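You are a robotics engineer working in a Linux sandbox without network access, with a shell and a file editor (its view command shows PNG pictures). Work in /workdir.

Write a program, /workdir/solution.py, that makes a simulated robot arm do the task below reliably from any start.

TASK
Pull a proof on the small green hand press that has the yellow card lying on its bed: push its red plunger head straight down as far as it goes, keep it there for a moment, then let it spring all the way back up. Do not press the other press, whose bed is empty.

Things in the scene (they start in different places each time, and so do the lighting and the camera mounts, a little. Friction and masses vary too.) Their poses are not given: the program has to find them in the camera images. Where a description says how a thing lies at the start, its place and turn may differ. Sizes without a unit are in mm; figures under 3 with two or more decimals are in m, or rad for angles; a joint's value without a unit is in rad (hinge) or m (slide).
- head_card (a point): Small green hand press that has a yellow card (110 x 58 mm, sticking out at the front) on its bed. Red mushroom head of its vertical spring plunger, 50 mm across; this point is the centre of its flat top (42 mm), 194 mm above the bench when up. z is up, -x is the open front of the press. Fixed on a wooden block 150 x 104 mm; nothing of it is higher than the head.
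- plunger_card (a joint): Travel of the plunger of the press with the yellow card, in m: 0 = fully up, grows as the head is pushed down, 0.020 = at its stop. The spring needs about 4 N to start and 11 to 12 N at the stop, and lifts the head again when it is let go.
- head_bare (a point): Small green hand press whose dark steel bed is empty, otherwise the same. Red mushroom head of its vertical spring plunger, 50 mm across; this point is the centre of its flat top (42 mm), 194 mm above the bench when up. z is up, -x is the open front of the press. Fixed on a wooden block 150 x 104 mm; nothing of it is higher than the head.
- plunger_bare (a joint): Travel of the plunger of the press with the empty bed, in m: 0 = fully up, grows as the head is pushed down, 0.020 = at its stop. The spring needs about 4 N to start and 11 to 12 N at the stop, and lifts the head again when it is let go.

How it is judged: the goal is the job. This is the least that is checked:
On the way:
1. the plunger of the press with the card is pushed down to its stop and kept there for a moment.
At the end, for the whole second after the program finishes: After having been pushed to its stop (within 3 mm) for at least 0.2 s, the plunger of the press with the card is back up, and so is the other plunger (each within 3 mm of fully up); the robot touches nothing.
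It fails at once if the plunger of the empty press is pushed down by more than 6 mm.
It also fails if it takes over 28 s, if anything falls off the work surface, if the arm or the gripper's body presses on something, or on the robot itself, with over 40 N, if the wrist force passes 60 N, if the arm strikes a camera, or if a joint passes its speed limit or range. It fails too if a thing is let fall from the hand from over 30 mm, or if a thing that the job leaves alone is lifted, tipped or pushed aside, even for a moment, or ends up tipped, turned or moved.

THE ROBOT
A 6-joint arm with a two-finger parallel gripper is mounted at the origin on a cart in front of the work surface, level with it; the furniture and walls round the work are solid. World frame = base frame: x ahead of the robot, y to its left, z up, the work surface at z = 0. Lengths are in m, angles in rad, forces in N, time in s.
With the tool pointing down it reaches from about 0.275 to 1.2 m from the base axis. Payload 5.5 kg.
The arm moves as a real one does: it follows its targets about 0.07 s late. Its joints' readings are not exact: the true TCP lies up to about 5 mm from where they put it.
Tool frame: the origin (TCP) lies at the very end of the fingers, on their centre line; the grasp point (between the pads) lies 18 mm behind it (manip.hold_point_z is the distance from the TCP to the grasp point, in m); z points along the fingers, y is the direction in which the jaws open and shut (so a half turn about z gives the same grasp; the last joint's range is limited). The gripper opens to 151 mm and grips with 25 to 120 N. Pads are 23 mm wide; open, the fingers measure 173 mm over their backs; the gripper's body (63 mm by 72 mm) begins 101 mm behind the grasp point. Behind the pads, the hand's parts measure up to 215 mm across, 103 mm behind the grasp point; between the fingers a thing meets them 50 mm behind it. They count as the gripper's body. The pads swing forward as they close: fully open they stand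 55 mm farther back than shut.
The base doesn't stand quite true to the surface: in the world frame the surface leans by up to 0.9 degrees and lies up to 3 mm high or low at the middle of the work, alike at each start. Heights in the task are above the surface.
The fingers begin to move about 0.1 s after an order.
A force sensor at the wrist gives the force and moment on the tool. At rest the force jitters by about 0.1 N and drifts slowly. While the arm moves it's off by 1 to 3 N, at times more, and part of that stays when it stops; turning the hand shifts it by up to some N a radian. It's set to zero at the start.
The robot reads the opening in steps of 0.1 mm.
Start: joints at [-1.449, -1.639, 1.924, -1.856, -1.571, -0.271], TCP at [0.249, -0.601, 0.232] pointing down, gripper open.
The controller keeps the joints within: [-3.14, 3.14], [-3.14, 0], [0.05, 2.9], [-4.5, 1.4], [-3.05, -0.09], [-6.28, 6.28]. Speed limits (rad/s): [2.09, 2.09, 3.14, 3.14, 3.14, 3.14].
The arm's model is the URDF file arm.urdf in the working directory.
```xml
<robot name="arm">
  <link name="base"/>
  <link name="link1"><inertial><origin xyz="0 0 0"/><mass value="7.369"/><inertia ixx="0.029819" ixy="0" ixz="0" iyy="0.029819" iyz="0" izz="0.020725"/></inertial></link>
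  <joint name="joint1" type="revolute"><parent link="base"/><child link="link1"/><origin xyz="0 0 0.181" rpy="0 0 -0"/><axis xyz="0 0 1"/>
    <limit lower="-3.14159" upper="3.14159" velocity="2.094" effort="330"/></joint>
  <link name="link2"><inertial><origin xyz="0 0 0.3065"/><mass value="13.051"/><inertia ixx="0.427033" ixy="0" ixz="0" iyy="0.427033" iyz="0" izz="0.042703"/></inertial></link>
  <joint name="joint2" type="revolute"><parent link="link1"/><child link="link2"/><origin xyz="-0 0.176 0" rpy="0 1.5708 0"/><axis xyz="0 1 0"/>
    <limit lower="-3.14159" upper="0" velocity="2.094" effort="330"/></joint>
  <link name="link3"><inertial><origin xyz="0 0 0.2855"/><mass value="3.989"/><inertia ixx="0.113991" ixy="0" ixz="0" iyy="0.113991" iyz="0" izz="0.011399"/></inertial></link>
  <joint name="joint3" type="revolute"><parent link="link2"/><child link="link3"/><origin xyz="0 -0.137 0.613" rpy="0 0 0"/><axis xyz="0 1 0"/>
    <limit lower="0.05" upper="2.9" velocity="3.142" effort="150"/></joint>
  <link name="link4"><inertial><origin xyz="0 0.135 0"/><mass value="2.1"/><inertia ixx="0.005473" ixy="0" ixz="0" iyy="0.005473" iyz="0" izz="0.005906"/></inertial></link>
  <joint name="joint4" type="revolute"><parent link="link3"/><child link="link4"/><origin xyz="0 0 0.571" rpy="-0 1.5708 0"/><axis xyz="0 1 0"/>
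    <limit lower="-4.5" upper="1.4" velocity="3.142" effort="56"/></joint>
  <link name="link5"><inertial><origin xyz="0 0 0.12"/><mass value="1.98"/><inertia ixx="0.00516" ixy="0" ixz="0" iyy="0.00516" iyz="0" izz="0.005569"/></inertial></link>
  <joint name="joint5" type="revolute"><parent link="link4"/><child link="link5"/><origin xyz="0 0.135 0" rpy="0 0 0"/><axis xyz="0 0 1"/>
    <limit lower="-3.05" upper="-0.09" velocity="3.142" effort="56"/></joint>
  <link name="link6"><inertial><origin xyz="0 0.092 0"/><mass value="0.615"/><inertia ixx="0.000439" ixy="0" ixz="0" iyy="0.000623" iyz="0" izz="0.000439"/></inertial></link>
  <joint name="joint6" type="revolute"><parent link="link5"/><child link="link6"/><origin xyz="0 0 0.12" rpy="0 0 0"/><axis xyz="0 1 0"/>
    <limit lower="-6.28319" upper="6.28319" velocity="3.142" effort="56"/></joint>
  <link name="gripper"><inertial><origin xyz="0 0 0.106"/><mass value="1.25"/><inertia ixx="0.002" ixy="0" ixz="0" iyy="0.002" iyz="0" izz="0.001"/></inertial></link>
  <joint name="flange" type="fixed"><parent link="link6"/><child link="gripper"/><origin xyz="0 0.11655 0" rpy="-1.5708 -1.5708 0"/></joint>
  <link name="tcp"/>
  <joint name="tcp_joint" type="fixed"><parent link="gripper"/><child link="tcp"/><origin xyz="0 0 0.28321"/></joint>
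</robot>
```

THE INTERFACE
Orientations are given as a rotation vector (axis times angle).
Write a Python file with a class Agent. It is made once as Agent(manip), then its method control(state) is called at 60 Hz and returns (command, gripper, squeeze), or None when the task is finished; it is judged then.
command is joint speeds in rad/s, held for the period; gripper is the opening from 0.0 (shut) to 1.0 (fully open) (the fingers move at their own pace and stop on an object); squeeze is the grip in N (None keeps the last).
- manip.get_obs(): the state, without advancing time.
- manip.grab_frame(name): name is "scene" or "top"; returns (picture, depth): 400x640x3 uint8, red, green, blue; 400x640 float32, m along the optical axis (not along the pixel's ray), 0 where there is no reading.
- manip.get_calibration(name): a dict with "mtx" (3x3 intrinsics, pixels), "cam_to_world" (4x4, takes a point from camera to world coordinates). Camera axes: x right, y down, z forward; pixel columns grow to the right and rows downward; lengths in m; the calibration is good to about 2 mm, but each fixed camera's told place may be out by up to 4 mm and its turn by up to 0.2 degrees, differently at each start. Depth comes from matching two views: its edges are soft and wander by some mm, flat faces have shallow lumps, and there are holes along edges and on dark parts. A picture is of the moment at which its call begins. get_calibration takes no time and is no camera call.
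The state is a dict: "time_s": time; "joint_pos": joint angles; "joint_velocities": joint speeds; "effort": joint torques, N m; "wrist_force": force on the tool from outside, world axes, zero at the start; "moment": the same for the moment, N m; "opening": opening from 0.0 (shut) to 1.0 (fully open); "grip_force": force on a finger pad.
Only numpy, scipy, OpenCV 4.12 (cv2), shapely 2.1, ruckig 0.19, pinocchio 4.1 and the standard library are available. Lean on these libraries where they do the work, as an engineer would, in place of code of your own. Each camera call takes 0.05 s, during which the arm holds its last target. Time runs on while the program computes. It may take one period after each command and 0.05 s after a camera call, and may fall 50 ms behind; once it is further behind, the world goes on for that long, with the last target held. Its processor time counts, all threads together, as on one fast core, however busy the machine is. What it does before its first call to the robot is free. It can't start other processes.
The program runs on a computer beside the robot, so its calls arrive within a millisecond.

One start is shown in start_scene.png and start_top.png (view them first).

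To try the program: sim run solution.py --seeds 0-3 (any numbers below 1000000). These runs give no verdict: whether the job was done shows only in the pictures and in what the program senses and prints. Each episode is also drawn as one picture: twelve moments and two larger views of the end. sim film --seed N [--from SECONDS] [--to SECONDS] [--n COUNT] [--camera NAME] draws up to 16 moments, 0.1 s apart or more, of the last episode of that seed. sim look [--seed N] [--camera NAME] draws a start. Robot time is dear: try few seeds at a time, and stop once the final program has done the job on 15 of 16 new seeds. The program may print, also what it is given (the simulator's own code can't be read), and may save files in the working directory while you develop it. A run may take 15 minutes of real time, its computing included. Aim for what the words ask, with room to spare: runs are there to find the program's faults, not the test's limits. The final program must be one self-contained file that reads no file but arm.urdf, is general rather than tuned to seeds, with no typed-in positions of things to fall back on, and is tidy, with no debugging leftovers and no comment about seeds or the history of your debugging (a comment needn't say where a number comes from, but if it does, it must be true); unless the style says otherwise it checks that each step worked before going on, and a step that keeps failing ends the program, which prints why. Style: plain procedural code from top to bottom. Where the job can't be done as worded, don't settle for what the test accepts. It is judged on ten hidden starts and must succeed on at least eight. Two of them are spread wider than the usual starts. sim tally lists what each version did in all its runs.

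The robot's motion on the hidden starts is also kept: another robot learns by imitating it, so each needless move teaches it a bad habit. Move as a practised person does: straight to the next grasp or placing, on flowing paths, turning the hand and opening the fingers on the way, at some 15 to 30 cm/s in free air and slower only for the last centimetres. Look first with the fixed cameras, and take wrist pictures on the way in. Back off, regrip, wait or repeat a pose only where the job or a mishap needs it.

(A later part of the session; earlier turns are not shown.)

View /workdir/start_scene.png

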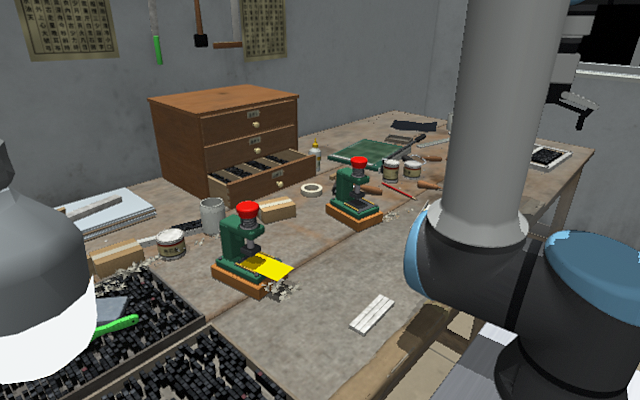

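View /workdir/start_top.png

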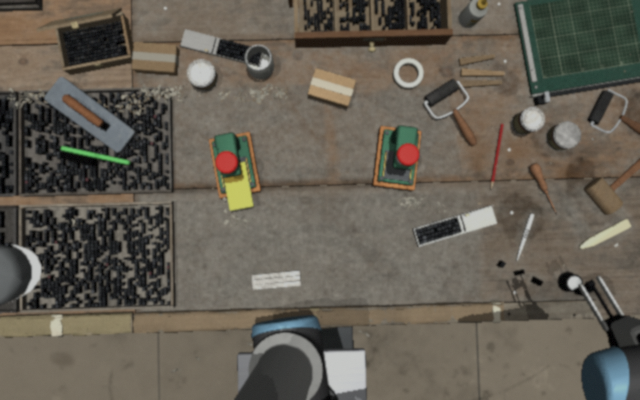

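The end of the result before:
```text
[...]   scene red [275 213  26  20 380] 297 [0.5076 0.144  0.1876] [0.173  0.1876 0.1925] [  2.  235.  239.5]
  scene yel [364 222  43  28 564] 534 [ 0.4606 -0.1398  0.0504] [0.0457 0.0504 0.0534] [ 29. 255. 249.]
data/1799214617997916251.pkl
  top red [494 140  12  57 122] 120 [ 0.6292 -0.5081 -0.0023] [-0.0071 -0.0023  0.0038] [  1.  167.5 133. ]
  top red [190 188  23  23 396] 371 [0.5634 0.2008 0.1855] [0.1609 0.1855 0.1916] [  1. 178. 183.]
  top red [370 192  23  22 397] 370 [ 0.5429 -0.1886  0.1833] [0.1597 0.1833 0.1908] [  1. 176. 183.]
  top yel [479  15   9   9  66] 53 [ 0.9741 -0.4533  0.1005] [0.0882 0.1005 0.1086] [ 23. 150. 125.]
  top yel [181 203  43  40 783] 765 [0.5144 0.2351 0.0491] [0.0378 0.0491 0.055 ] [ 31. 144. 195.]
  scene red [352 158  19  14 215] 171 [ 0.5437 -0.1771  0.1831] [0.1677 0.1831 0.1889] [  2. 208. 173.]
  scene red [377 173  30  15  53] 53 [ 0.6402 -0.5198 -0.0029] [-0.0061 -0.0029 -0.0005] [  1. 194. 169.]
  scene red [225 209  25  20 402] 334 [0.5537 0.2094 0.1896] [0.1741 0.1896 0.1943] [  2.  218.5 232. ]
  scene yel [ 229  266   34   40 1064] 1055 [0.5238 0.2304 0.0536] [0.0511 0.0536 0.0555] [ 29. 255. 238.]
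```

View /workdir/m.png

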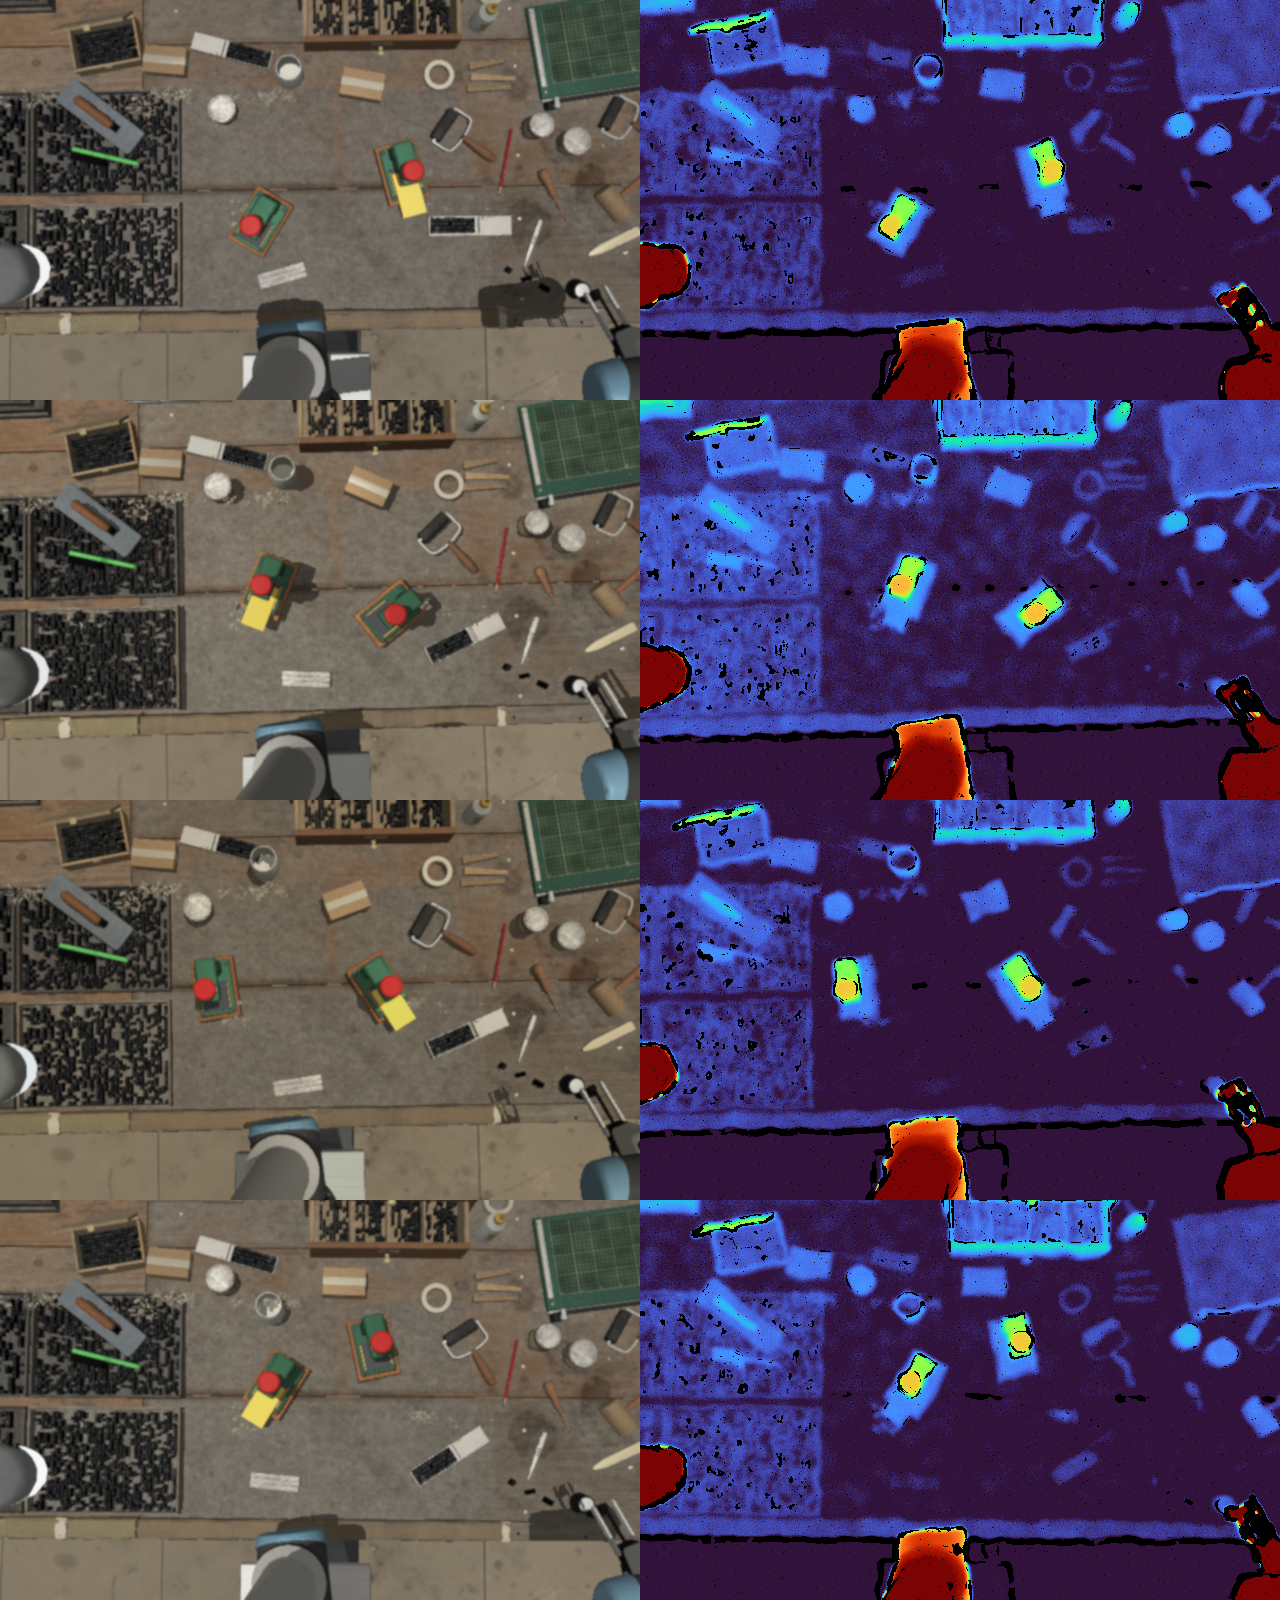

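```bash
cd /workdir; cat > an2.py <<'E'
import pickle,glob,cv2,numpy as np
np.set_printoptions(precision=4,suppress=True,linewidth=160)
def cloud(d,c):
    K=c['mtx'];T=c['cam_to_world'];v,u=np.indices(d.shape)
    p=np.stack([(u-K[0,2])/K[0,0]*d,(v-K[1,2])/K[1,1]*d,d],-1)
    return p@T[:3,:3].T+T[:3,3]
rows=[]
for f in sorted(glob.glob('data/*.pkl')):
    D=pickle.load(open(f,'rb'));print(f)
    V={}
    for n in('top','scene'):
        im,d=D[n];V[n]=(im,d,cloud(d,D[n+'_cal']),cv2.cvtColor(im,cv2.COLOR_RGB2HSV))
    im,d,P,h=V['top']
    red=(((h[...,0]<8)|(h[...,0]>172))&(h[...,1]>120)&(h[...,2]>60)).astype('u1')
    red=cv2.morphologyEx(red,cv2.MORPH_OPEN,cv2.getStructuringElement(cv2.MORPH_ELLIPSE,(7,7)))
    N,L,S,C=cv2.connectedComponentsWithStats(red);row=[]
    for i in range(1,N):
        k=(cv2.erode((L==i).astype('u1'),np.ones((7,7)))>0)&(d>0)
        if not k.any(): continue
        z=np.median(P[k][:,2]); c=D['top_cal'];T=c['cam_to_world']
        r=T[:3,:3]@np.linalg.solve(c['mtx'],[*C[i],1]); p=T[:3,3]+r*(z-.006-T[2,3])/r[2]
        near=(np.linalg.norm(P[...,:2]-p[:2],axis=-1)<.2)&(abs(P[...,2])<.015)&(d>0)
        s=f' head {p[:2]} z {z:.4f} area {S[i,4]} bench+194 {np.median(P[near][:,2])+.194:.4f}'
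        for n in V:
            I,dd,PP,hh=V[n]
            m=(np.linalg.norm(PP[...,:2]-p[:2],axis=-1)<.14)&(abs(PP[...,2]-.05)<.025)&(dd>0)&(hh[...,0]>=20)&(hh[...,0]<=38)&(hh[...,1]>90)&(hh[...,2]>110)
            s+=f' | {n} {m.sum()} {np.median(hh[m],0) if m.any() else ""}'
        I,dd,PP,hh=V['scene']
        m=(np.linalg.norm(PP-p,axis=-1)<.045)&(dd>0)&((hh[...,0]<8)|(hh[...,0]>172))&(hh[...,1]>120)
        s+=f' scz {np.percentile(PP[m][:,2],85):.4f}'
        print(s)
        u,v=C[i].astype(int);row.append(cv2.resize(im[v-45:v+55,u-50:u+50,::-1],None,fx=3,fy=3,interpolation=0))
        c=D['scene_cal'];x=c['mtx']@(np.linalg.inv(c['cam_to_world'])@[p[0],p[1],z,1])[:3];u,v=x[:2]/x[2]
        a=cv2.resize(I[int(v)-15:int(v)+35,int(u)-25:int(u)+25,::-1],None,fx=6,fy=6,interpolation=0)
        cv2.circle(a,(int((u-int(u)+25.5)*6),int((v-int(v)+15.5)*6)),3,(255,255,0),-1);row.append(a)
    rows.append(np.hstack(row[:4]))
cv2.imwrite('m.png',np.vstack(rows))
E
python3 an2.py
```

View /workdir/m.png

```text
data/1799214612275364341.pkl
 head [ 0.5907 -0.2508] z 0.1891 area 397 bench+194 0.1903 | top 830 [ 25. 138. 238.] | scene 304 [ 27. 255. 240.] scz 0.1892
 head [0.4738 0.1097] z 0.1871 area 400 bench+194 0.1903 | top 26 [ 21.  101.  134.5] | scene 45 [ 20. 161. 188.] scz 0.1917
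data/1799214612323445111.pkl
 head [0.5668 0.0832] z 0.2013 area 394 bench+194 0.1988 | top 804 [ 25. 150. 228.] | scene 777 [ 26. 255. 226.] scz 0.1888
 head [ 0.4933 -0.2108] z 0.1959 area 401 bench+194 0.1961 | top 76 [ 21. 108. 137.] | scene 19 [ 21. 155. 170.] scz 0.1829
data/1799214612586746290.pkl
 head [ 0.5441 -0.2071] z 0.1880 area 413 bench+194 0.1882 | top 746 [ 27. 148. 224.] | scene 372 [ 28. 255. 250.] scz 0.1860
 head [0.545  0.1991] z 0.1915 area 423 bench+194 0.1913 | top 13 [ 21. 106. 119.] | scene 1 [ 22. 161. 138.] scz 0.1905
data/1799214613599126957.pkl
 head [ 0.6743 -0.1667] z 0.1917 area 418 bench+194 0.1924 | top 57 [ 21. 106. 139.] | scene 25 [ 20. 130. 166.] scz 0.1847
 head [0.5855 0.0791] z 0.1925 area 410 bench+194 0.1930 | top 806 [ 26. 147. 235.] | scene 807 [ 28. 249. 240.] scz 0.1894
data/1799214617635111120.pkl
 head [0.5134 0.1333] z 0.1931 area 387 bench+194 0.1931 | top 34 [ 27.5  98.  122.5] | scene 51 [ 23. 172. 211.] scz 0.1921
 head [ 0.4963 -0.1574] z 0.1898 area 385 bench+194 0.1915 | top 809 [ 31. 129. 194.] | scene 531 [ 29. 255. 249.] scz 0.1900
data/1799214617997916251.pkl
 head [0.5626 0.2028] z 0.1895 area 410 bench+194 0.1920 | top 811 [ 31. 144. 195.] | scene 1118 [ 29. 255. 238.] scz 0.1937
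 head [ 0.5428 -0.1877] z 0.1878 area 405 bench+194 0.1896 | top 58 [ 26.5  94.5 125. ] | scene 28 [ 22.5 143.5 174.5] scz 0.1885
```

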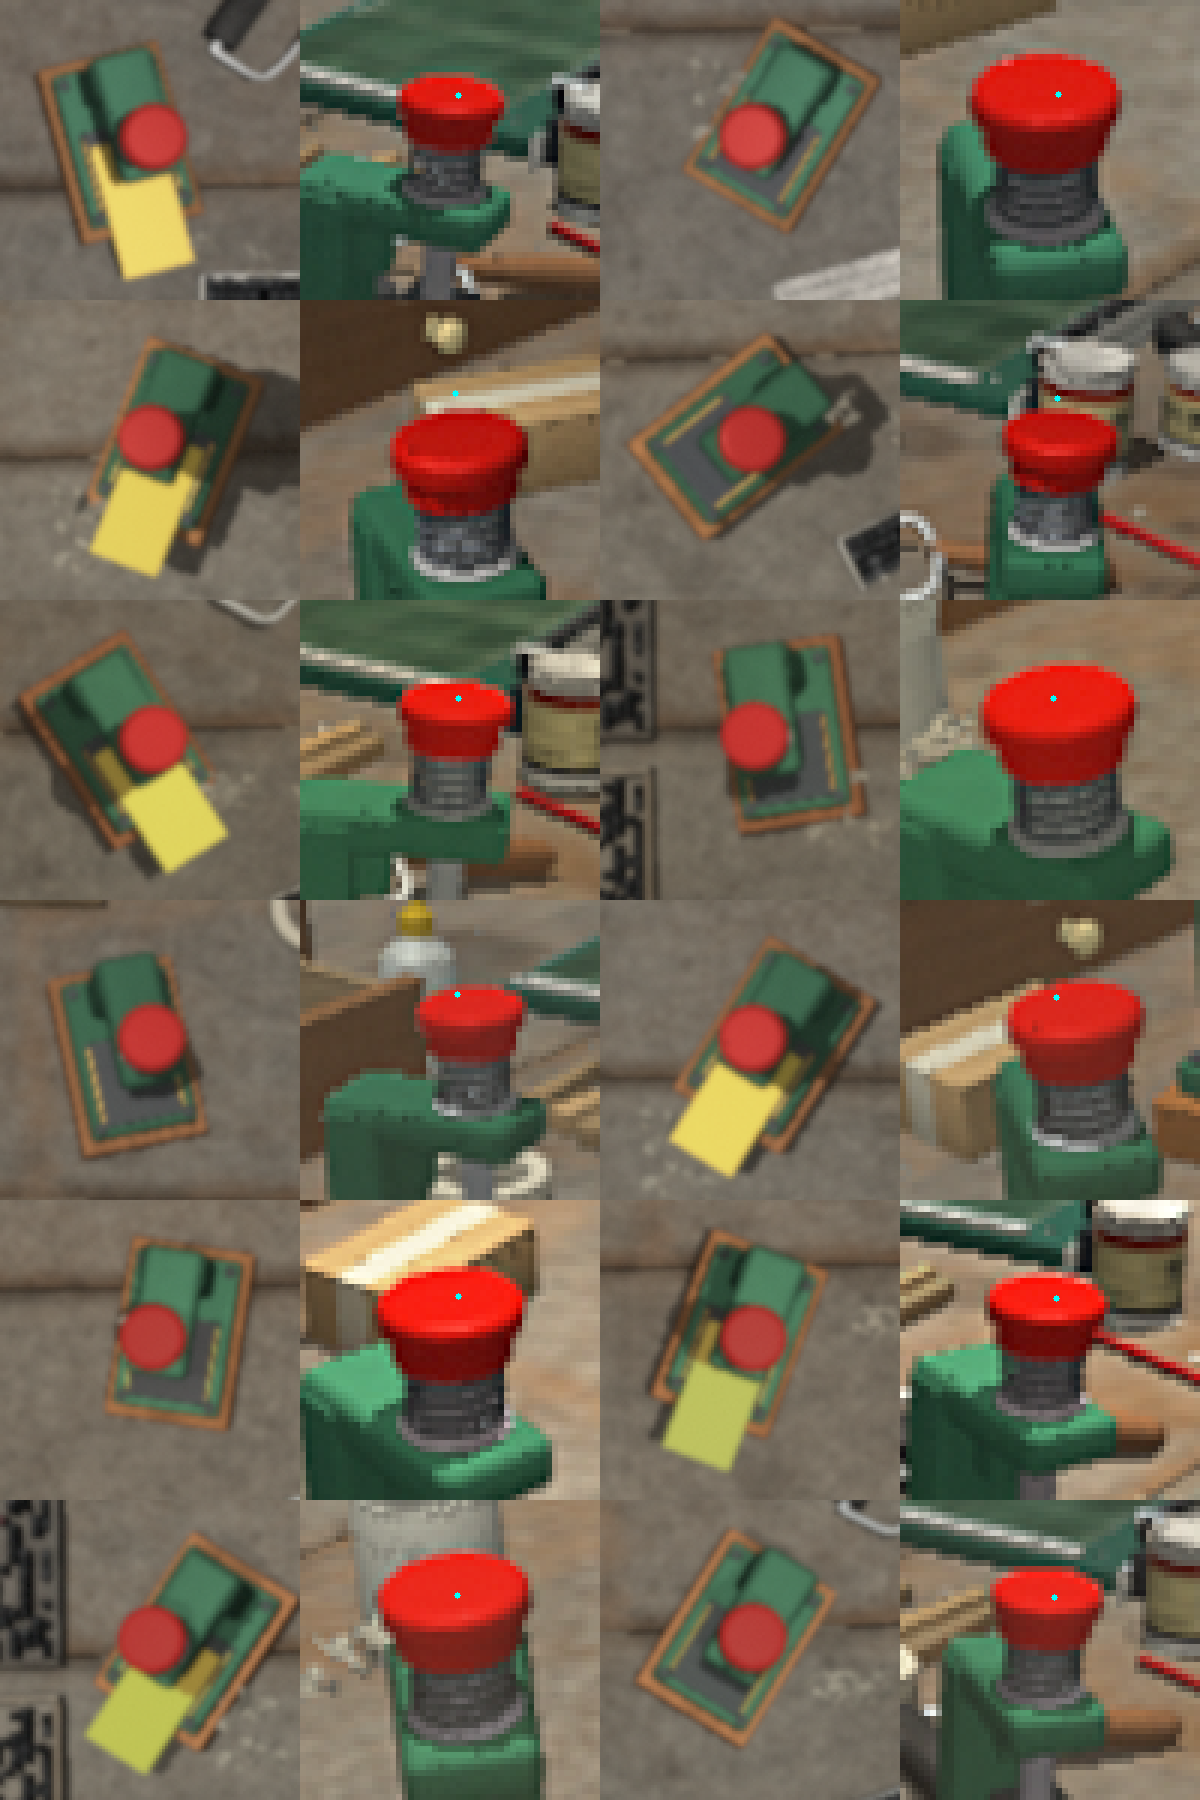

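```bash
cd /workdir; cat > solution.py <<'E'
"""Pull a proof on the hand press that holds the yellow card.

The fixed cameras find the red head. The shut fingertips sweep onto it, push it to
its stop under force control, hold it there, and rise to let the spring lift it.
"""
import cv2
import numpy as np
import pinocchio as pin
from ruckig import InputParameter, Ruckig, Trajectory
from scipy.interpolate import BSpline

DT = 1 / 60
DOWN = np.array([0.0, 0.0, -1.0])
SHUT = 0.0
MAX_JOINT_SPEED = 1.5

# The press (m, N)
HEAD_HEIGHT = 0.194
HEAD_DIAMETER = 0.050
HEAD_RIM_DROP = 0.006       # widest part of the head, below its flat top
CARD_HEIGHT = 0.050
CARD_REACH = 0.13           # the card lies within this distance of its plunger
CARD_MIN_AREA = 0.0015
STROKE = 0.020

# Motion (m, s)
CRUISE_SPEED = 0.28
ACCELERATION = 0.7
JERK = 4.0
CLEARANCE = 0.075           # height of the sweep above the heads
HEIGHT_DOUBT = 0.014        # how far the felt top of the head may be from the seen one
TOUCH_SPEED = 0.025
PUSH_SPEED = 0.025
STOP_SPEED = 0.006
RELEASE_SPEED = 0.05
RETREAT = 0.05
HOLD_TIME = 0.6

# Forces (N)
TOUCH_FORCE = 3.0
STOP_FORCE = 17.0           # more than the spring alone can give
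HOLD_FORCE = 20.0
BUMP_FORCE = 15.0
ATTEMPTS = 2


class StepFailed(Exception):
    pass


# ---------------------------------------------------------------- seeing

def look(manip, name):
    """One camera's colour masks, world point per pixel and calibration."""
    picture, depth = manip.grab_frame(name)
    calibration = manip.get_calibration(name)
    mtx, pose = np.asarray(calibration["mtx"]), np.asarray(calibration["cam_to_world"])
    rows, cols = np.indices(depth.shape)
    local = np.dstack([(cols - mtx[0, 2]) / mtx[0, 0] * depth,
                       (rows - mtx[1, 2]) / mtx[1, 1] * depth, depth])
    hue, sat, val = cv2.split(cv2.cvtColor(picture, cv2.COLOR_RGB2HSV))
    return {"red": ((hue < 8) | (hue > 172)) & (sat > 120) & (val > 50),
            "yellow": (hue >= 20) & (hue <= 42) & (sat > 85) & (val > 80),
            "points": local @ pose[:3, :3].T + pose[:3, 3],
            "depth": depth, "mtx": mtx, "pose": pose}


def find_heads(top):
    """Top centres of the red discs that have a press head's size and height."""
    disc = cv2.getStructuringElement(cv2.MORPH_ELLIPSE, (7, 7))
    red = cv2.morphologyEx(top["red"].astype(np.uint8), cv2.MORPH_OPEN, disc)
    inner = (cv2.erode(red, disc) > 0) & (top["depth"] > 0)
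    count, labels, stats, centroids = cv2.connectedComponentsWithStats(red)
    heads = []
    for label in range(1, count):
        flat = inner & (labels == label)
        if flat.sum() < 10:
            continue
        height = np.median(top["points"][flat][:, 2])
        pixel_size = np.median(top["depth"][flat]) / top["mtx"][0, 0]
        diameter = 2 * np.sqrt(stats[label, cv2.CC_STAT_AREA] / np.pi) * pixel_size
        if abs(height - HEAD_HEIGHT) > 0.035 or abs(diameter - HEAD_DIAMETER) > 0.012:
            continue
        eye = top["pose"][:3, 3]
        ray = top["pose"][:3, :3] @ np.linalg.solve(top["mtx"], [*centroids[label], 1.0])
        rim = eye + ray * (height - HEAD_RIM_DROP - eye[2]) / ray[2]
        heads.append(np.array([rim[0], rim[1], height]))
    return heads


def card_area(view, head):
    """Area of yellow that a camera sees at bed height around a plunger."""
    mask = view["yellow"] & (view["depth"] > 0)
    points = view["points"][mask]
    on_bed = ((np.linalg.norm(points[:, :2] - head[:2], axis=1) < CARD_REACH)
              & (np.abs(points[:, 2] - CARD_HEIGHT) < 0.03))
    return np.sum((view["depth"][mask][on_bed] / view["mtx"][0, 0]) ** 2)


def find_card_head(manip):
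    """Top centre of the head of the press with the card."""
    for _ in range(3):
        top, scene = look(manip, "top"), look(manip, "scene")
        heads = find_heads(top)
        areas = [max(card_area(top, head), card_area(scene, head)) for head in heads]
        ranked = sorted(areas, reverse=True) + [0.0, 0.0]
        if ranked[0] > max(CARD_MIN_AREA, 2 * ranked[1]):
            break
    else:
        raise StepFailed(f"{len(heads)} red heads seen, none clearly the one with the card")
    head = heads[int(np.argmax(areas))]

    # The slanted view gives a second measure of the height.
    points = scene["points"][scene["red"] & (scene["depth"] > 0)]
    points = points[np.linalg.norm(points - head, axis=1) < HEAD_DIAMETER]
    if len(points) > 40:
        head[2] = (head[2] + np.percentile(points[:, 2], 85)) / 2
    return head


# ---------------------------------------------------------------- moving

class Arm:
    """Kinematics, the latest sensor state and the joint target ordered so far."""

    def __init__(self, manip):
        self.model = pin.buildModelFromUrdf("arm.urdf")
        self.data = self.model.createData()
        self.frame = self.model.getFrameId("tcp")
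        self.state = manip.get_obs()
        self.target = np.array(self.state["joint_pos"], dtype=float)


def tcp_at(arm, joints):
    pin.framesForwardKinematics(arm.model, arm.data, np.asarray(joints, dtype=float))
    return arm.data.oMf[arm.frame].translation.copy()


def ordered_tcp(arm):
    return tcp_at(arm, arm.target)


def measured_tcp(arm):
    return tcp_at(arm, arm.state["joint_pos"])


def force(arm):
    return np.asarray(arm.state["wrist_force"], dtype=float)


def step_to(arm, position):
    """Command for one period: tip to position, tool down, last joint left as it is."""
    joints = arm.target.copy()
    for _ in range(2):
        offset = position - tcp_at(arm, joints)
        tilt = np.cross(arm.data.oMf[arm.frame].rotation[:, 2], DOWN)
        jacobian = pin.computeFrameJacobian(arm.model, arm.data, joints, arm.frame,
                                            pin.LOCAL_WORLD_ALIGNED)
        joints[:5] += np.linalg.solve(jacobian[:5, :5], np.r_[offset, tilt[:2]])
    speeds = (joints - arm.target) / DT
    speeds /= max(1.0, np.abs(speeds).max() / MAX_JOINT_SPEED)
    arm.target += speeds * DT
    return speeds, SHUT, None


def step_down(arm, speed):
    return step_to(arm, ordered_tcp(arm) + DOWN * speed * DT)


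def distances(length, start_speed, end_speed):
    """Distance covered at each period of a jerk-limited move."""
    move = InputParameter(1)
    move.current_position, move.current_velocity = [0.0], [start_speed]
    move.target_position, move.target_velocity = [length], [end_speed]
    move.max_velocity, move.max_acceleration, move.max_jerk = [CRUISE_SPEED], [ACCELERATION], [JERK]
    trajectory = Trajectory(1)
    Ruckig(1).calculate(move, trajectory)
    return [trajectory.at_time(t)[0][0] for t in np.arange(DT, trajectory.duration, DT)]


def sweep(arm, goal, height, end_speed):
    """One arch at the given height that ends coming straight down on the goal."""
    start = ordered_tcp(arm)
    span = np.linalg.norm(goal[:2] - start[:2])
    bend = (goal - start) * min(0.08 / span, 0.3)
    corners = np.array([start, start + bend, goal - bend, goal, goal, goal])
    corners[1:4, 2] = height
    corners[4, 2] += 0.015
    curve = BSpline([0, 0, 0, 0, 0.5, 0.8, 1, 1, 1, 1], corners, 3)
    parameter = np.linspace(0, 1, 2000)
    arc = np.r_[0, np.cumsum(np.linalg.norm(np.diff(curve(parameter), axis=0), axis=1))]
    resting = force(arm)
    for position in curve(np.interp(distances(arc[-1], 0.0, end_speed), arc, parameter)):
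        if np.linalg.norm(force(arm) - resting) > BUMP_FORCE:
            raise StepFailed("the hand met something on the way")
        yield step_to(arm, position)


def rise(arm, height, start_speed):
    start = ordered_tcp(arm)
    for distance in distances(max(height - start[2], 0.01), start_speed, 0.0):
        yield step_to(arm, start - DOWN * distance)


# ---------------------------------------------------------------- the job

def pull_proof(arm, head):
    # Sweep to just above the head, shutting the fingers on the way.
    above = head - DOWN * (HEIGHT_DOUBT + 0.004)
    yield from sweep(arm, above, head[2] + CLEARANCE, TOUCH_SPEED)
    if arm.state["opening"] > 0.05:
        raise StepFailed("the fingers did not shut")

    # Feel for the head. The sensor's offset is taken from the readings just before the touch.
    readings = [force(arm)[2]]
    while force(arm)[2] - np.median(readings[-15:]) < TOUCH_FORCE:
        if measured_tcp(arm)[2] < head[2] - HEIGHT_DOUBT:
            raise StepFailed("no head felt where it was seen")
        readings.append(force(arm)[2])
        yield step_down(arm, TOUCH_SPEED)
    unloaded = np.median(readings[-15:])
    head_top = measured_tcp(arm)[2]

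    # Push, slowing for the end of the stroke, until the force shows the stop.
    while force(arm)[2] - unloaded < STOP_FORCE:
        travel = head_top - ordered_tcp(arm)[2]
        if travel > STROKE + 0.010:
            raise StepFailed("no stop felt at the end of the stroke")
        yield step_down(arm, np.interp(travel, [STROKE - 0.005, STROKE - 0.001], [PUSH_SPEED, STOP_SPEED]))

    # Keep it against the stop.
    for _ in range(round(HOLD_TIME / DT)):
        load = force(arm)[2] - unloaded
        yield step_down(arm, np.clip(0.0002 * (HOLD_FORCE - load), -STOP_SPEED, STOP_SPEED))
    travel = head_top - measured_tcp(arm)[2]
    if travel < STROKE - 0.003:
        raise StepFailed(f"the plunger stuck after {travel * 1000:.1f} mm")

    # Rise; the head must follow the fingertips up to where it was first touched.
    let_go = measured_tcp(arm)[2]
    speed = 0.0
    while ordered_tcp(arm)[2] < head_top:
        speed = min(speed + ACCELERATION * DT / 2, RELEASE_SPEED)
        yield step_down(arm, -speed)
    for command in rise(arm, head_top + RETREAT, speed):
        if force(arm)[2] - unloaded > TOUCH_FORCE / 2:
            let_go = measured_tcp(arm)[2]
        yield command
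    print(f"pressed {travel * 1000:.1f} mm with {load:.1f} N; let go {(let_go - head_top) * 1000:.1f}")


def job(manip, arm):
    try:
        head = find_card_head(manip)
        print(head)
        yield from pull_proof(arm, head)
    except StepFailed as reason:
        print("giving up:", reason)


class Agent:
    def __init__(self, manip):
        self.arm = Arm(manip)
        self.commands = job(manip, self.arm)

    def control(self, state):
        self.arm.state = state
        return next(self.commands, None)
E
cat > mkdbg.sh <<'E'
cat solution.py > dbg.py
cat >> dbg.py <<'F'

import pickle, time
_A=Agent
class Agent(_A):
    def __init__(s,m):
        s.log=[];s.m=m;super().__init__(m)
    def control(s,st):
        c=super().control(st)
        s.log.append(np.r_[st['time_s'],ordered_tcp(s.arm),measured_tcp(s.arm),st['wrist_force'],st['opening'],st['moment']])
        if c is None: np.save(f"/workdir/logs/{time.time_ns()}.npy",np.array(s.log))
        return c
F
E
cat > plot.py <<'E'
import glob,numpy as np,cv2,sys
fs=sorted(glob.glob('logs/*.npy'))[-int(sys.argv[1]):]
np.set_printoptions(precision=1,suppress=True,linewidth=160)
for f in fs:
    L=np.load(f);print(f,'max dt',np.diff(L[:,0]).max())
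    i0=np.argmax(np.linalg.norm(L[:,1:3]-L[-1,1:3],axis=1)<.01)
    for r in L[i0::int(sys.argv[2])]: print(f'{r[0]:.2f}',(r[1:7]-np.r_[L[-1,1:3],0,L[-1,1:3],0])*1000,r[7:10],f'{r[10]:.2f}')
E
mkdir -p logs; sh mkdbg.sh; sim run dbg.py --seeds 1; python3 plot.py 1 2
```

```text
seed 1: ran (7.3 s)
  peaks (forces smoothed over 0.04 s; joint_speed as a share of its limit): {'wrist_N': 23.69, 'joint_speed': 0.24}
  printed:
    [ 0.54418754 -0.20728431  0.18658405]
    pressed 20.0 mm with 19.9 N; let go 0.1
seed 1 drawn, picture: /workdir/pics/film_7_1.png
1 run
logs/1799214727268108730.npy max dt 0.1167
2.12 [ -5.5  -7.4 250.  -17.4 -23.6 258.7] [0.4 1.6 1.2] -0.00
2.15 [ -2.9  -3.8 243.5 -12.1 -16.9 256.3] [1.8 3.4 2.1] -0.00
2.18 [ -1.5  -1.9 236.7  -7.6 -11.1 252.5] [3.  3.7 2.5] -0.00
2.22 [ -0.7  -1.  230.5  -4.3  -6.7 247.1] [3.3 3.2 1.2] -0.00
2.25 [ -0.3  -0.4 224.9  -2.2  -3.7 240.7] [ 3.2  3.3 -0.1] -0.00
2.28 [ -0.1  -0.2 220.   -1.1  -1.8 234.3] [2.  2.4 0. ] -0.00
2.32 [ -0.1  -0.1 215.9  -0.6  -0.8 228.2] [ 1.5  1.9 -0.7] -0.00
2.35 [ -0.   -0.  212.7  -0.4  -0.2 222.8] [ 1.1  1.6 -1.1] -0.00
2.38 [ -0.   -0.  210.1  -0.3   0.1 218.2] [ 0.8  1.5 -1.1] -0.00
2.42 [ -0.   -0.  208.2  -0.2   0.2 214.4] [ 0.5  0.6 -0.8] -0.00
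2.45 [ -0.   -0.  206.8  -0.2   0.3 211.5] [ 0.5  0.5 -1. ] -0.00
2.48 [ -0.   -0.  205.7  -0.2   0.2 209.1] [ 0.6  1.  -1.4] 0.00
2.52 [  0.   -0.  204.8  -0.2   0.3 207.4] [ 0.1  0.9 -0.4] 0.00
2.55 [  0.   -0.  204.   -0.3   0.2 206. ] [ 0.4  1.  -0.7] 0.00
2.58 [  0.   -0.  203.2  -0.1   0.1 205.2] [ 0.5  1.1 -0.2] 0.00
2.62 [  0.   -0.  202.3  -0.1   0.1 204.3] [0.8 1.  0.2] 0.00
2.65 [  0.   -0.  201.5  -0.1   0.1 203.5] [0.5 1.  0.3] -0.00
2.68 [  0.   -0.  200.7  -0.1   0.  202.7] [0.5 0.6 0.1] 0.00
2.72 [  0.   -0.  199.8  -0.   -0.  201.9] [0.5 0.8 0. ] 0.00
2.75 [  0.  -0. 199.  -0.   0. 201.] [0.5 0.8 0.1] -0.00
2.78 [  0.   -0.  198.2  -0.    0.  200.2] [0.4 1.2 0.4] -0.00
2.82 [  0.   -0.  197.3   0.   -0.  199.5] [0.2 0.8 0.2] 0.00
2.85 [  0.   -0.  196.5   0.   -0.  198.6] [0.6 0.9 0.1] 0.00
2.88 [  0.   -0.  195.7  -0.   -0.  197.8] [0.1 1.  0.2] -0.00
2.92 [  0.   -0.  194.8  -0.    0.  196.9] [ 0.1  0.7 -0.1] 0.00
2.95 [  0.   -0.  194.   -0.   -0.  196.1] [-0.1  0.7  0.1] -0.00
2.98 [  0.   -0.  193.2  -0.   -0.  195.3] [0.  0.8 0. ] 0.00
3.02 [  0.   -0.  192.3  -0.   -0.  194.4] [0.5 0.8 0.1] 0.00
3.05 [  0.   -0.  191.5  -0.    0.  193.6] [0.6 0.6 0. ] -0.00
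3.08 [  0.   -0.  190.7   0.    0.  192.8] [0.4 0.8 0. ] -0.00
3.12 [  0.   -0.  189.8   0.    0.  191.9] [0.6 0.8 0.7] 0.00
3.15 [  0.   -0.  189.    0.   -0.  191.2] [-0.8  2.3  4.1] 0.00
3.18 [  0.   -0.  188.2   0.1  -0.  190.5] [-1.1  2.3  4. ] 0.00
3.22 [  0.   -0.  187.3   0.1  -0.  189.6] [-1.   2.4  4.3] 0.00
3.25 [  0.   -0.  186.5   0.1  -0.  188.8] [-0.9  2.6  4.2] 0.00
3.28 [  0.   -0.  185.7   0.1  -0.1 188. ] [-1.2  2.6  4.7] 0.00
3.32 [  0.   -0.  184.8   0.1  -0.  187.2] [-1.8  2.6  5.1] 0.00
3.35 [  0.   -0.  184.    0.1  -0.  186.4] [-2.1  2.3  5.4] 0.00
3.38 [  0.   -0.  183.2   0.1  -0.  185.5] [-1.9  2.6  5.7] 0.00
3.42 [  0.   -0.  182.3   0.1  -0.  184.7] [-1.6  3.2  6.4] 0.00
3.45 [  0.   -0.  181.5   0.1  -0.1 184. ] [-2.1  3.3  6.6] 0.00
3.48 [  0.   -0.  180.7   0.1  -0.  183.1] [-1.7  3.3  6.6] 0.00
3.52 [  0.   -0.  179.8   0.1  -0.  182.3] [-2.3  3.5  6.8] 0.00
3.55 [  0.   -0.  179.    0.1  -0.  181.5] [-1.8  3.9  6.7] 0.00
3.58 [  0.   -0.  178.2   0.1  -0.  180.6] [-2.2  3.7  6.9] 0.00
3.62 [  0.   -0.  177.3   0.1  -0.  179.9] [-2.   3.7  7.2] 0.00
3.65 [  0.   -0.  176.5   0.1  -0.1 179. ] [-2.4  3.7  7.4] 0.00
3.68 [  0.   -0.  175.7   0.2  -0.  178.2] [-2.6  3.9  7.7] 0.00
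3.72 [  0.   -0.  175.    0.2  -0.1 177.4] [-2.6  4.   8.2] 0.00
3.75 [  0.   -0.  174.5   0.2  -0.1 176.6] [-2.1  4.2  8.2] 0.00
3.78 [  0.   -0.  174.    0.1  -0.  175.9] [-2.6  4.5  8.5] 0.00
3.82 [  0.   -0.  173.6   0.2  -0.  175.3] [-2.4  4.5  8.5] 0.00
3.85 [  0.   -0.  173.2   0.2  -0.1 174.7] [-2.7  4.6  8.8] 0.00
3.88 [  0.   -0.  172.9   0.2  -0.  174.3] [-2.9  4.4  9.3] 0.00
3.92 [  0.   -0.  172.7   0.2  -0.  173.9] [-3.2  4.7  9.5] 0.00
3.95 [  0.   -0.  172.5   0.2  -0.  173.6] [-3.1  4.4  9.5] 0.00
3.98 [  0.   -0.  172.3   0.2  -0.  173.3] [-3.2  4.7  9.9] 0.00
4.02 [  0.   -0.  172.1   0.2  -0.  173.1] [-3.3  4.6  9.8] 0.00
4.05 [  0.   -0.  171.9   0.2   0.  172.9] [-3.4  4.8  9.9] 0.00
4.08 [  0.   -0.  171.7   0.2  -0.1 172.7] [-3.4  4.8 10. ] 0.00
4.12 [  0.   -0.  171.5   0.2  -0.  172.5] [-3.3  4.8 10.1] 0.00
4.15 [  0.   -0.  171.3   0.2  -0.  172.3] [-3.3  4.8 10.1] 0.00
4.18 [  0.   -0.  171.1   0.2  -0.  172.1] [-3.4  4.7 10.2] 0.00
4.22 [  0.   -0.  170.9   0.2  -0.  172. ] [-3.5  4.6 10.2] 0.00
4.25 [  0.   -0.  170.7   0.2  -0.  171.7] [-3.9  5.1 12.4] 0.00
4.28 [  0.   -0.  170.6   0.2  -0.  171.6] [-6.5  7.1 17.4] 0.00
4.32 [  0.   -0.  170.6   0.3  -0.1 171.6] [-7.9  8.1 20.8] 0.00
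4.35 [  0.   -0.  170.6   0.3  -0.1 171.6] [-8.8  8.7 21.7] 0.00
4.38 [  0.   -0.  170.6   0.3  -0.1 171.6] [-8.5  8.5 21. ] 0.00
4.42 [  0.   -0.  170.6   0.3  -0.1 171.6] [-8.4  8.3 20.7] 0.00
4.45 [  0.   -0.  170.6   0.3  -0.1 171.6] [-8.5  8.2 20.3] 0.00
4.48 [  0.   -0.  170.6   0.3  -0.1 171.6] [-8.4  8.2 20.2] 0.00
4.52 [  0.   -0.  170.6   0.3  -0.  171.6] [-8.2  8.2 20.1] 0.00
4.55 [  0.   -0.  170.6   0.3  -0.1 171.6] [-8.3  8.2 20. ] 0.00
4.58 [  0.   -0.  170.6   0.3  -0.1 171.7] [-8.3  8.2 20.1] 0.00
4.62 [  0.   -0.  170.6   0.3  -0.1 171.6] [-8.3  8.1 20. ] 0.00
4.65 [  0.   -0.  170.6   0.3  -0.  171.6] [-8.3  8.  20.1] 0.00
4.68 [  0.   -0.  170.6   0.3  -0.1 171.6] [-8.2  8.4 20. ] 0.00
4.72 [  0.   -0.  170.6   0.3  -0.1 171.6] [-8.3  8.3 20. ] 0.00
4.75 [  0.   -0.  170.6   0.3  -0.1 171.6] [-8.2  8.3 20.1] 0.00
4.78 [  0.   -0.  170.6   0.3  -0.1 171.6] [-8.2  8.3 19.9] 0.00
4.82 [  0.   -0.  170.6   0.3  -0.1 171.6] [-8.3  8.4 20. ] 0.00
4.85 [  0.   -0.  170.6   0.3  -0.1 171.6] [-8.2  8.3 20. ] 0.00
4.88 [  0.   -0.  170.7   0.3  -0.1 171.6] [-8.4  8.2 19.9] 0.00
4.92 [  0.   -0.  171.2   0.3  -0.  171.6] [-8.1  8.1 19.7] 0.00
4.95 [  0.   -0.  172.    0.3  -0.  171.7] [-6.6  6.7 15.6] 0.00
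4.98 [  0.   -0.  173.3   0.2  -0.  171.8] [-3.7  4.1  8.8] 0.00
5.02 [  0.   -0.  174.9   0.2   0.  172.3] [-2.6  3.9  8.8] 0.00
5.05 [  0.   -0.  176.6   0.1   0.  173.3] [-2.7  3.9  8.3] 0.00
5.08 [  0.   -0.  178.3   0.1   0.  174.6] [-2.7  4.2  8.1] 0.00
5.12 [  0.   -0.  179.9   0.1   0.  176.1] [-2.4  3.8  8.1] 0.00
5.15 [  0.   -0.  181.6   0.1   0.  177.8] [-2.4  3.7  7.8] 0.00
5.18 [  0.   -0.  183.3   0.1   0.  179.4] [-2.5  3.6  7.3] 0.00
5.22 [  0.   -0.  184.9   0.1   0.  181.1] [-2.1  3.7  6.2] 0.00
5.25 [ -0.    0.  186.6   0.    0.  182.7] [-2.3  3.5  5.1] 0.00
5.28 [ -0.    0.  188.3   0.   -0.  184.3] [-2.1  2.7  4.6] 0.00
5.32 [ -0.    0.  189.9   0.    0.  185.9] [-2.   2.7  4.9] 0.00
5.35 [  0.    0.  191.6   0.    0.  187.6] [-1.7  1.8  4. ] 0.00
5.38 [  0.   -0.  193.3   0.   -0.  189.3] [-1.6  1.9  3.1] 0.00
5.42 [  0.   -0.  195.1   0.   -0.  190.9] [-1.1  1.6  2.5] 0.00
5.45 [  0.   -0.  197.3  -0.    0.  192.5] [ 0.4  0.5 -0.2] 0.00
5.48 [  0.   -0.  199.8  -0.    0.  194.3] [ 0.4  1.  -0.5] 0.00
5.52 [  0.   -0.  203.   -0.1   0.1 196.3] [ 0.5  0.9 -0.3] 0.00
5.55 [  0.   -0.  206.7  -0.2   0.1 198.6] [ 0.9  0.7 -0.8] 0.00
5.58 [  0.   -0.  210.7  -0.2   0.1 201.4] [ 0.5  0.9 -1. ] 0.00
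5.62 [  0.   -0.  215.   -0.2   0.1 204.7] [ 0.   1.2 -1. ] 0.00
5.65 [  0.   -0.  219.4  -0.2   0.1 208.5] [ 0.8  0.9 -1.5] -0.00
5.68 [  0.   -0.  223.8  -0.1   0.1 212.7] [ 0.5  1.1 -0.8] 0.00
5.72 [  0.   -0.  227.9  -0.1   0.1 217. ] [-0.1  0.7 -0.9] 0.00
5.75 [  0.   -0.  231.6  -0.   -0.  221.4] [ 0.7  1.7 -0.1] 0.00
5.78 [  0.   -0.  234.9   0.   -0.  225.6] [ 0.6  0.8 -0.1] 0.00
5.82 [  0.   -0.  237.5   0.1  -0.  229.6] [0.1 0.8 0. ] 0.00
5.85 [  0.   -0.  239.3   0.1  -0.1 233.1] [0.3 0.7 0.7] 0.00
5.88 [  0.   -0.  240.5   0.2  -0.1 236.1] [0.2 1.1 0.8] -0.00
5.92 [  0.   -0.  241.2   0.2  -0.2 238.4] [-0.   1.2  0.9] 0.00
5.95 [  0.   -0.  241.5   0.2  -0.2 240. ] [-0.1  1.1  0.7] 0.00
5.98 [  0.    0.  241.6   0.2  -0.2 241. ] [-0.4  0.5  0.7] 0.00
```

View /workdir/pics/film_7_1.png

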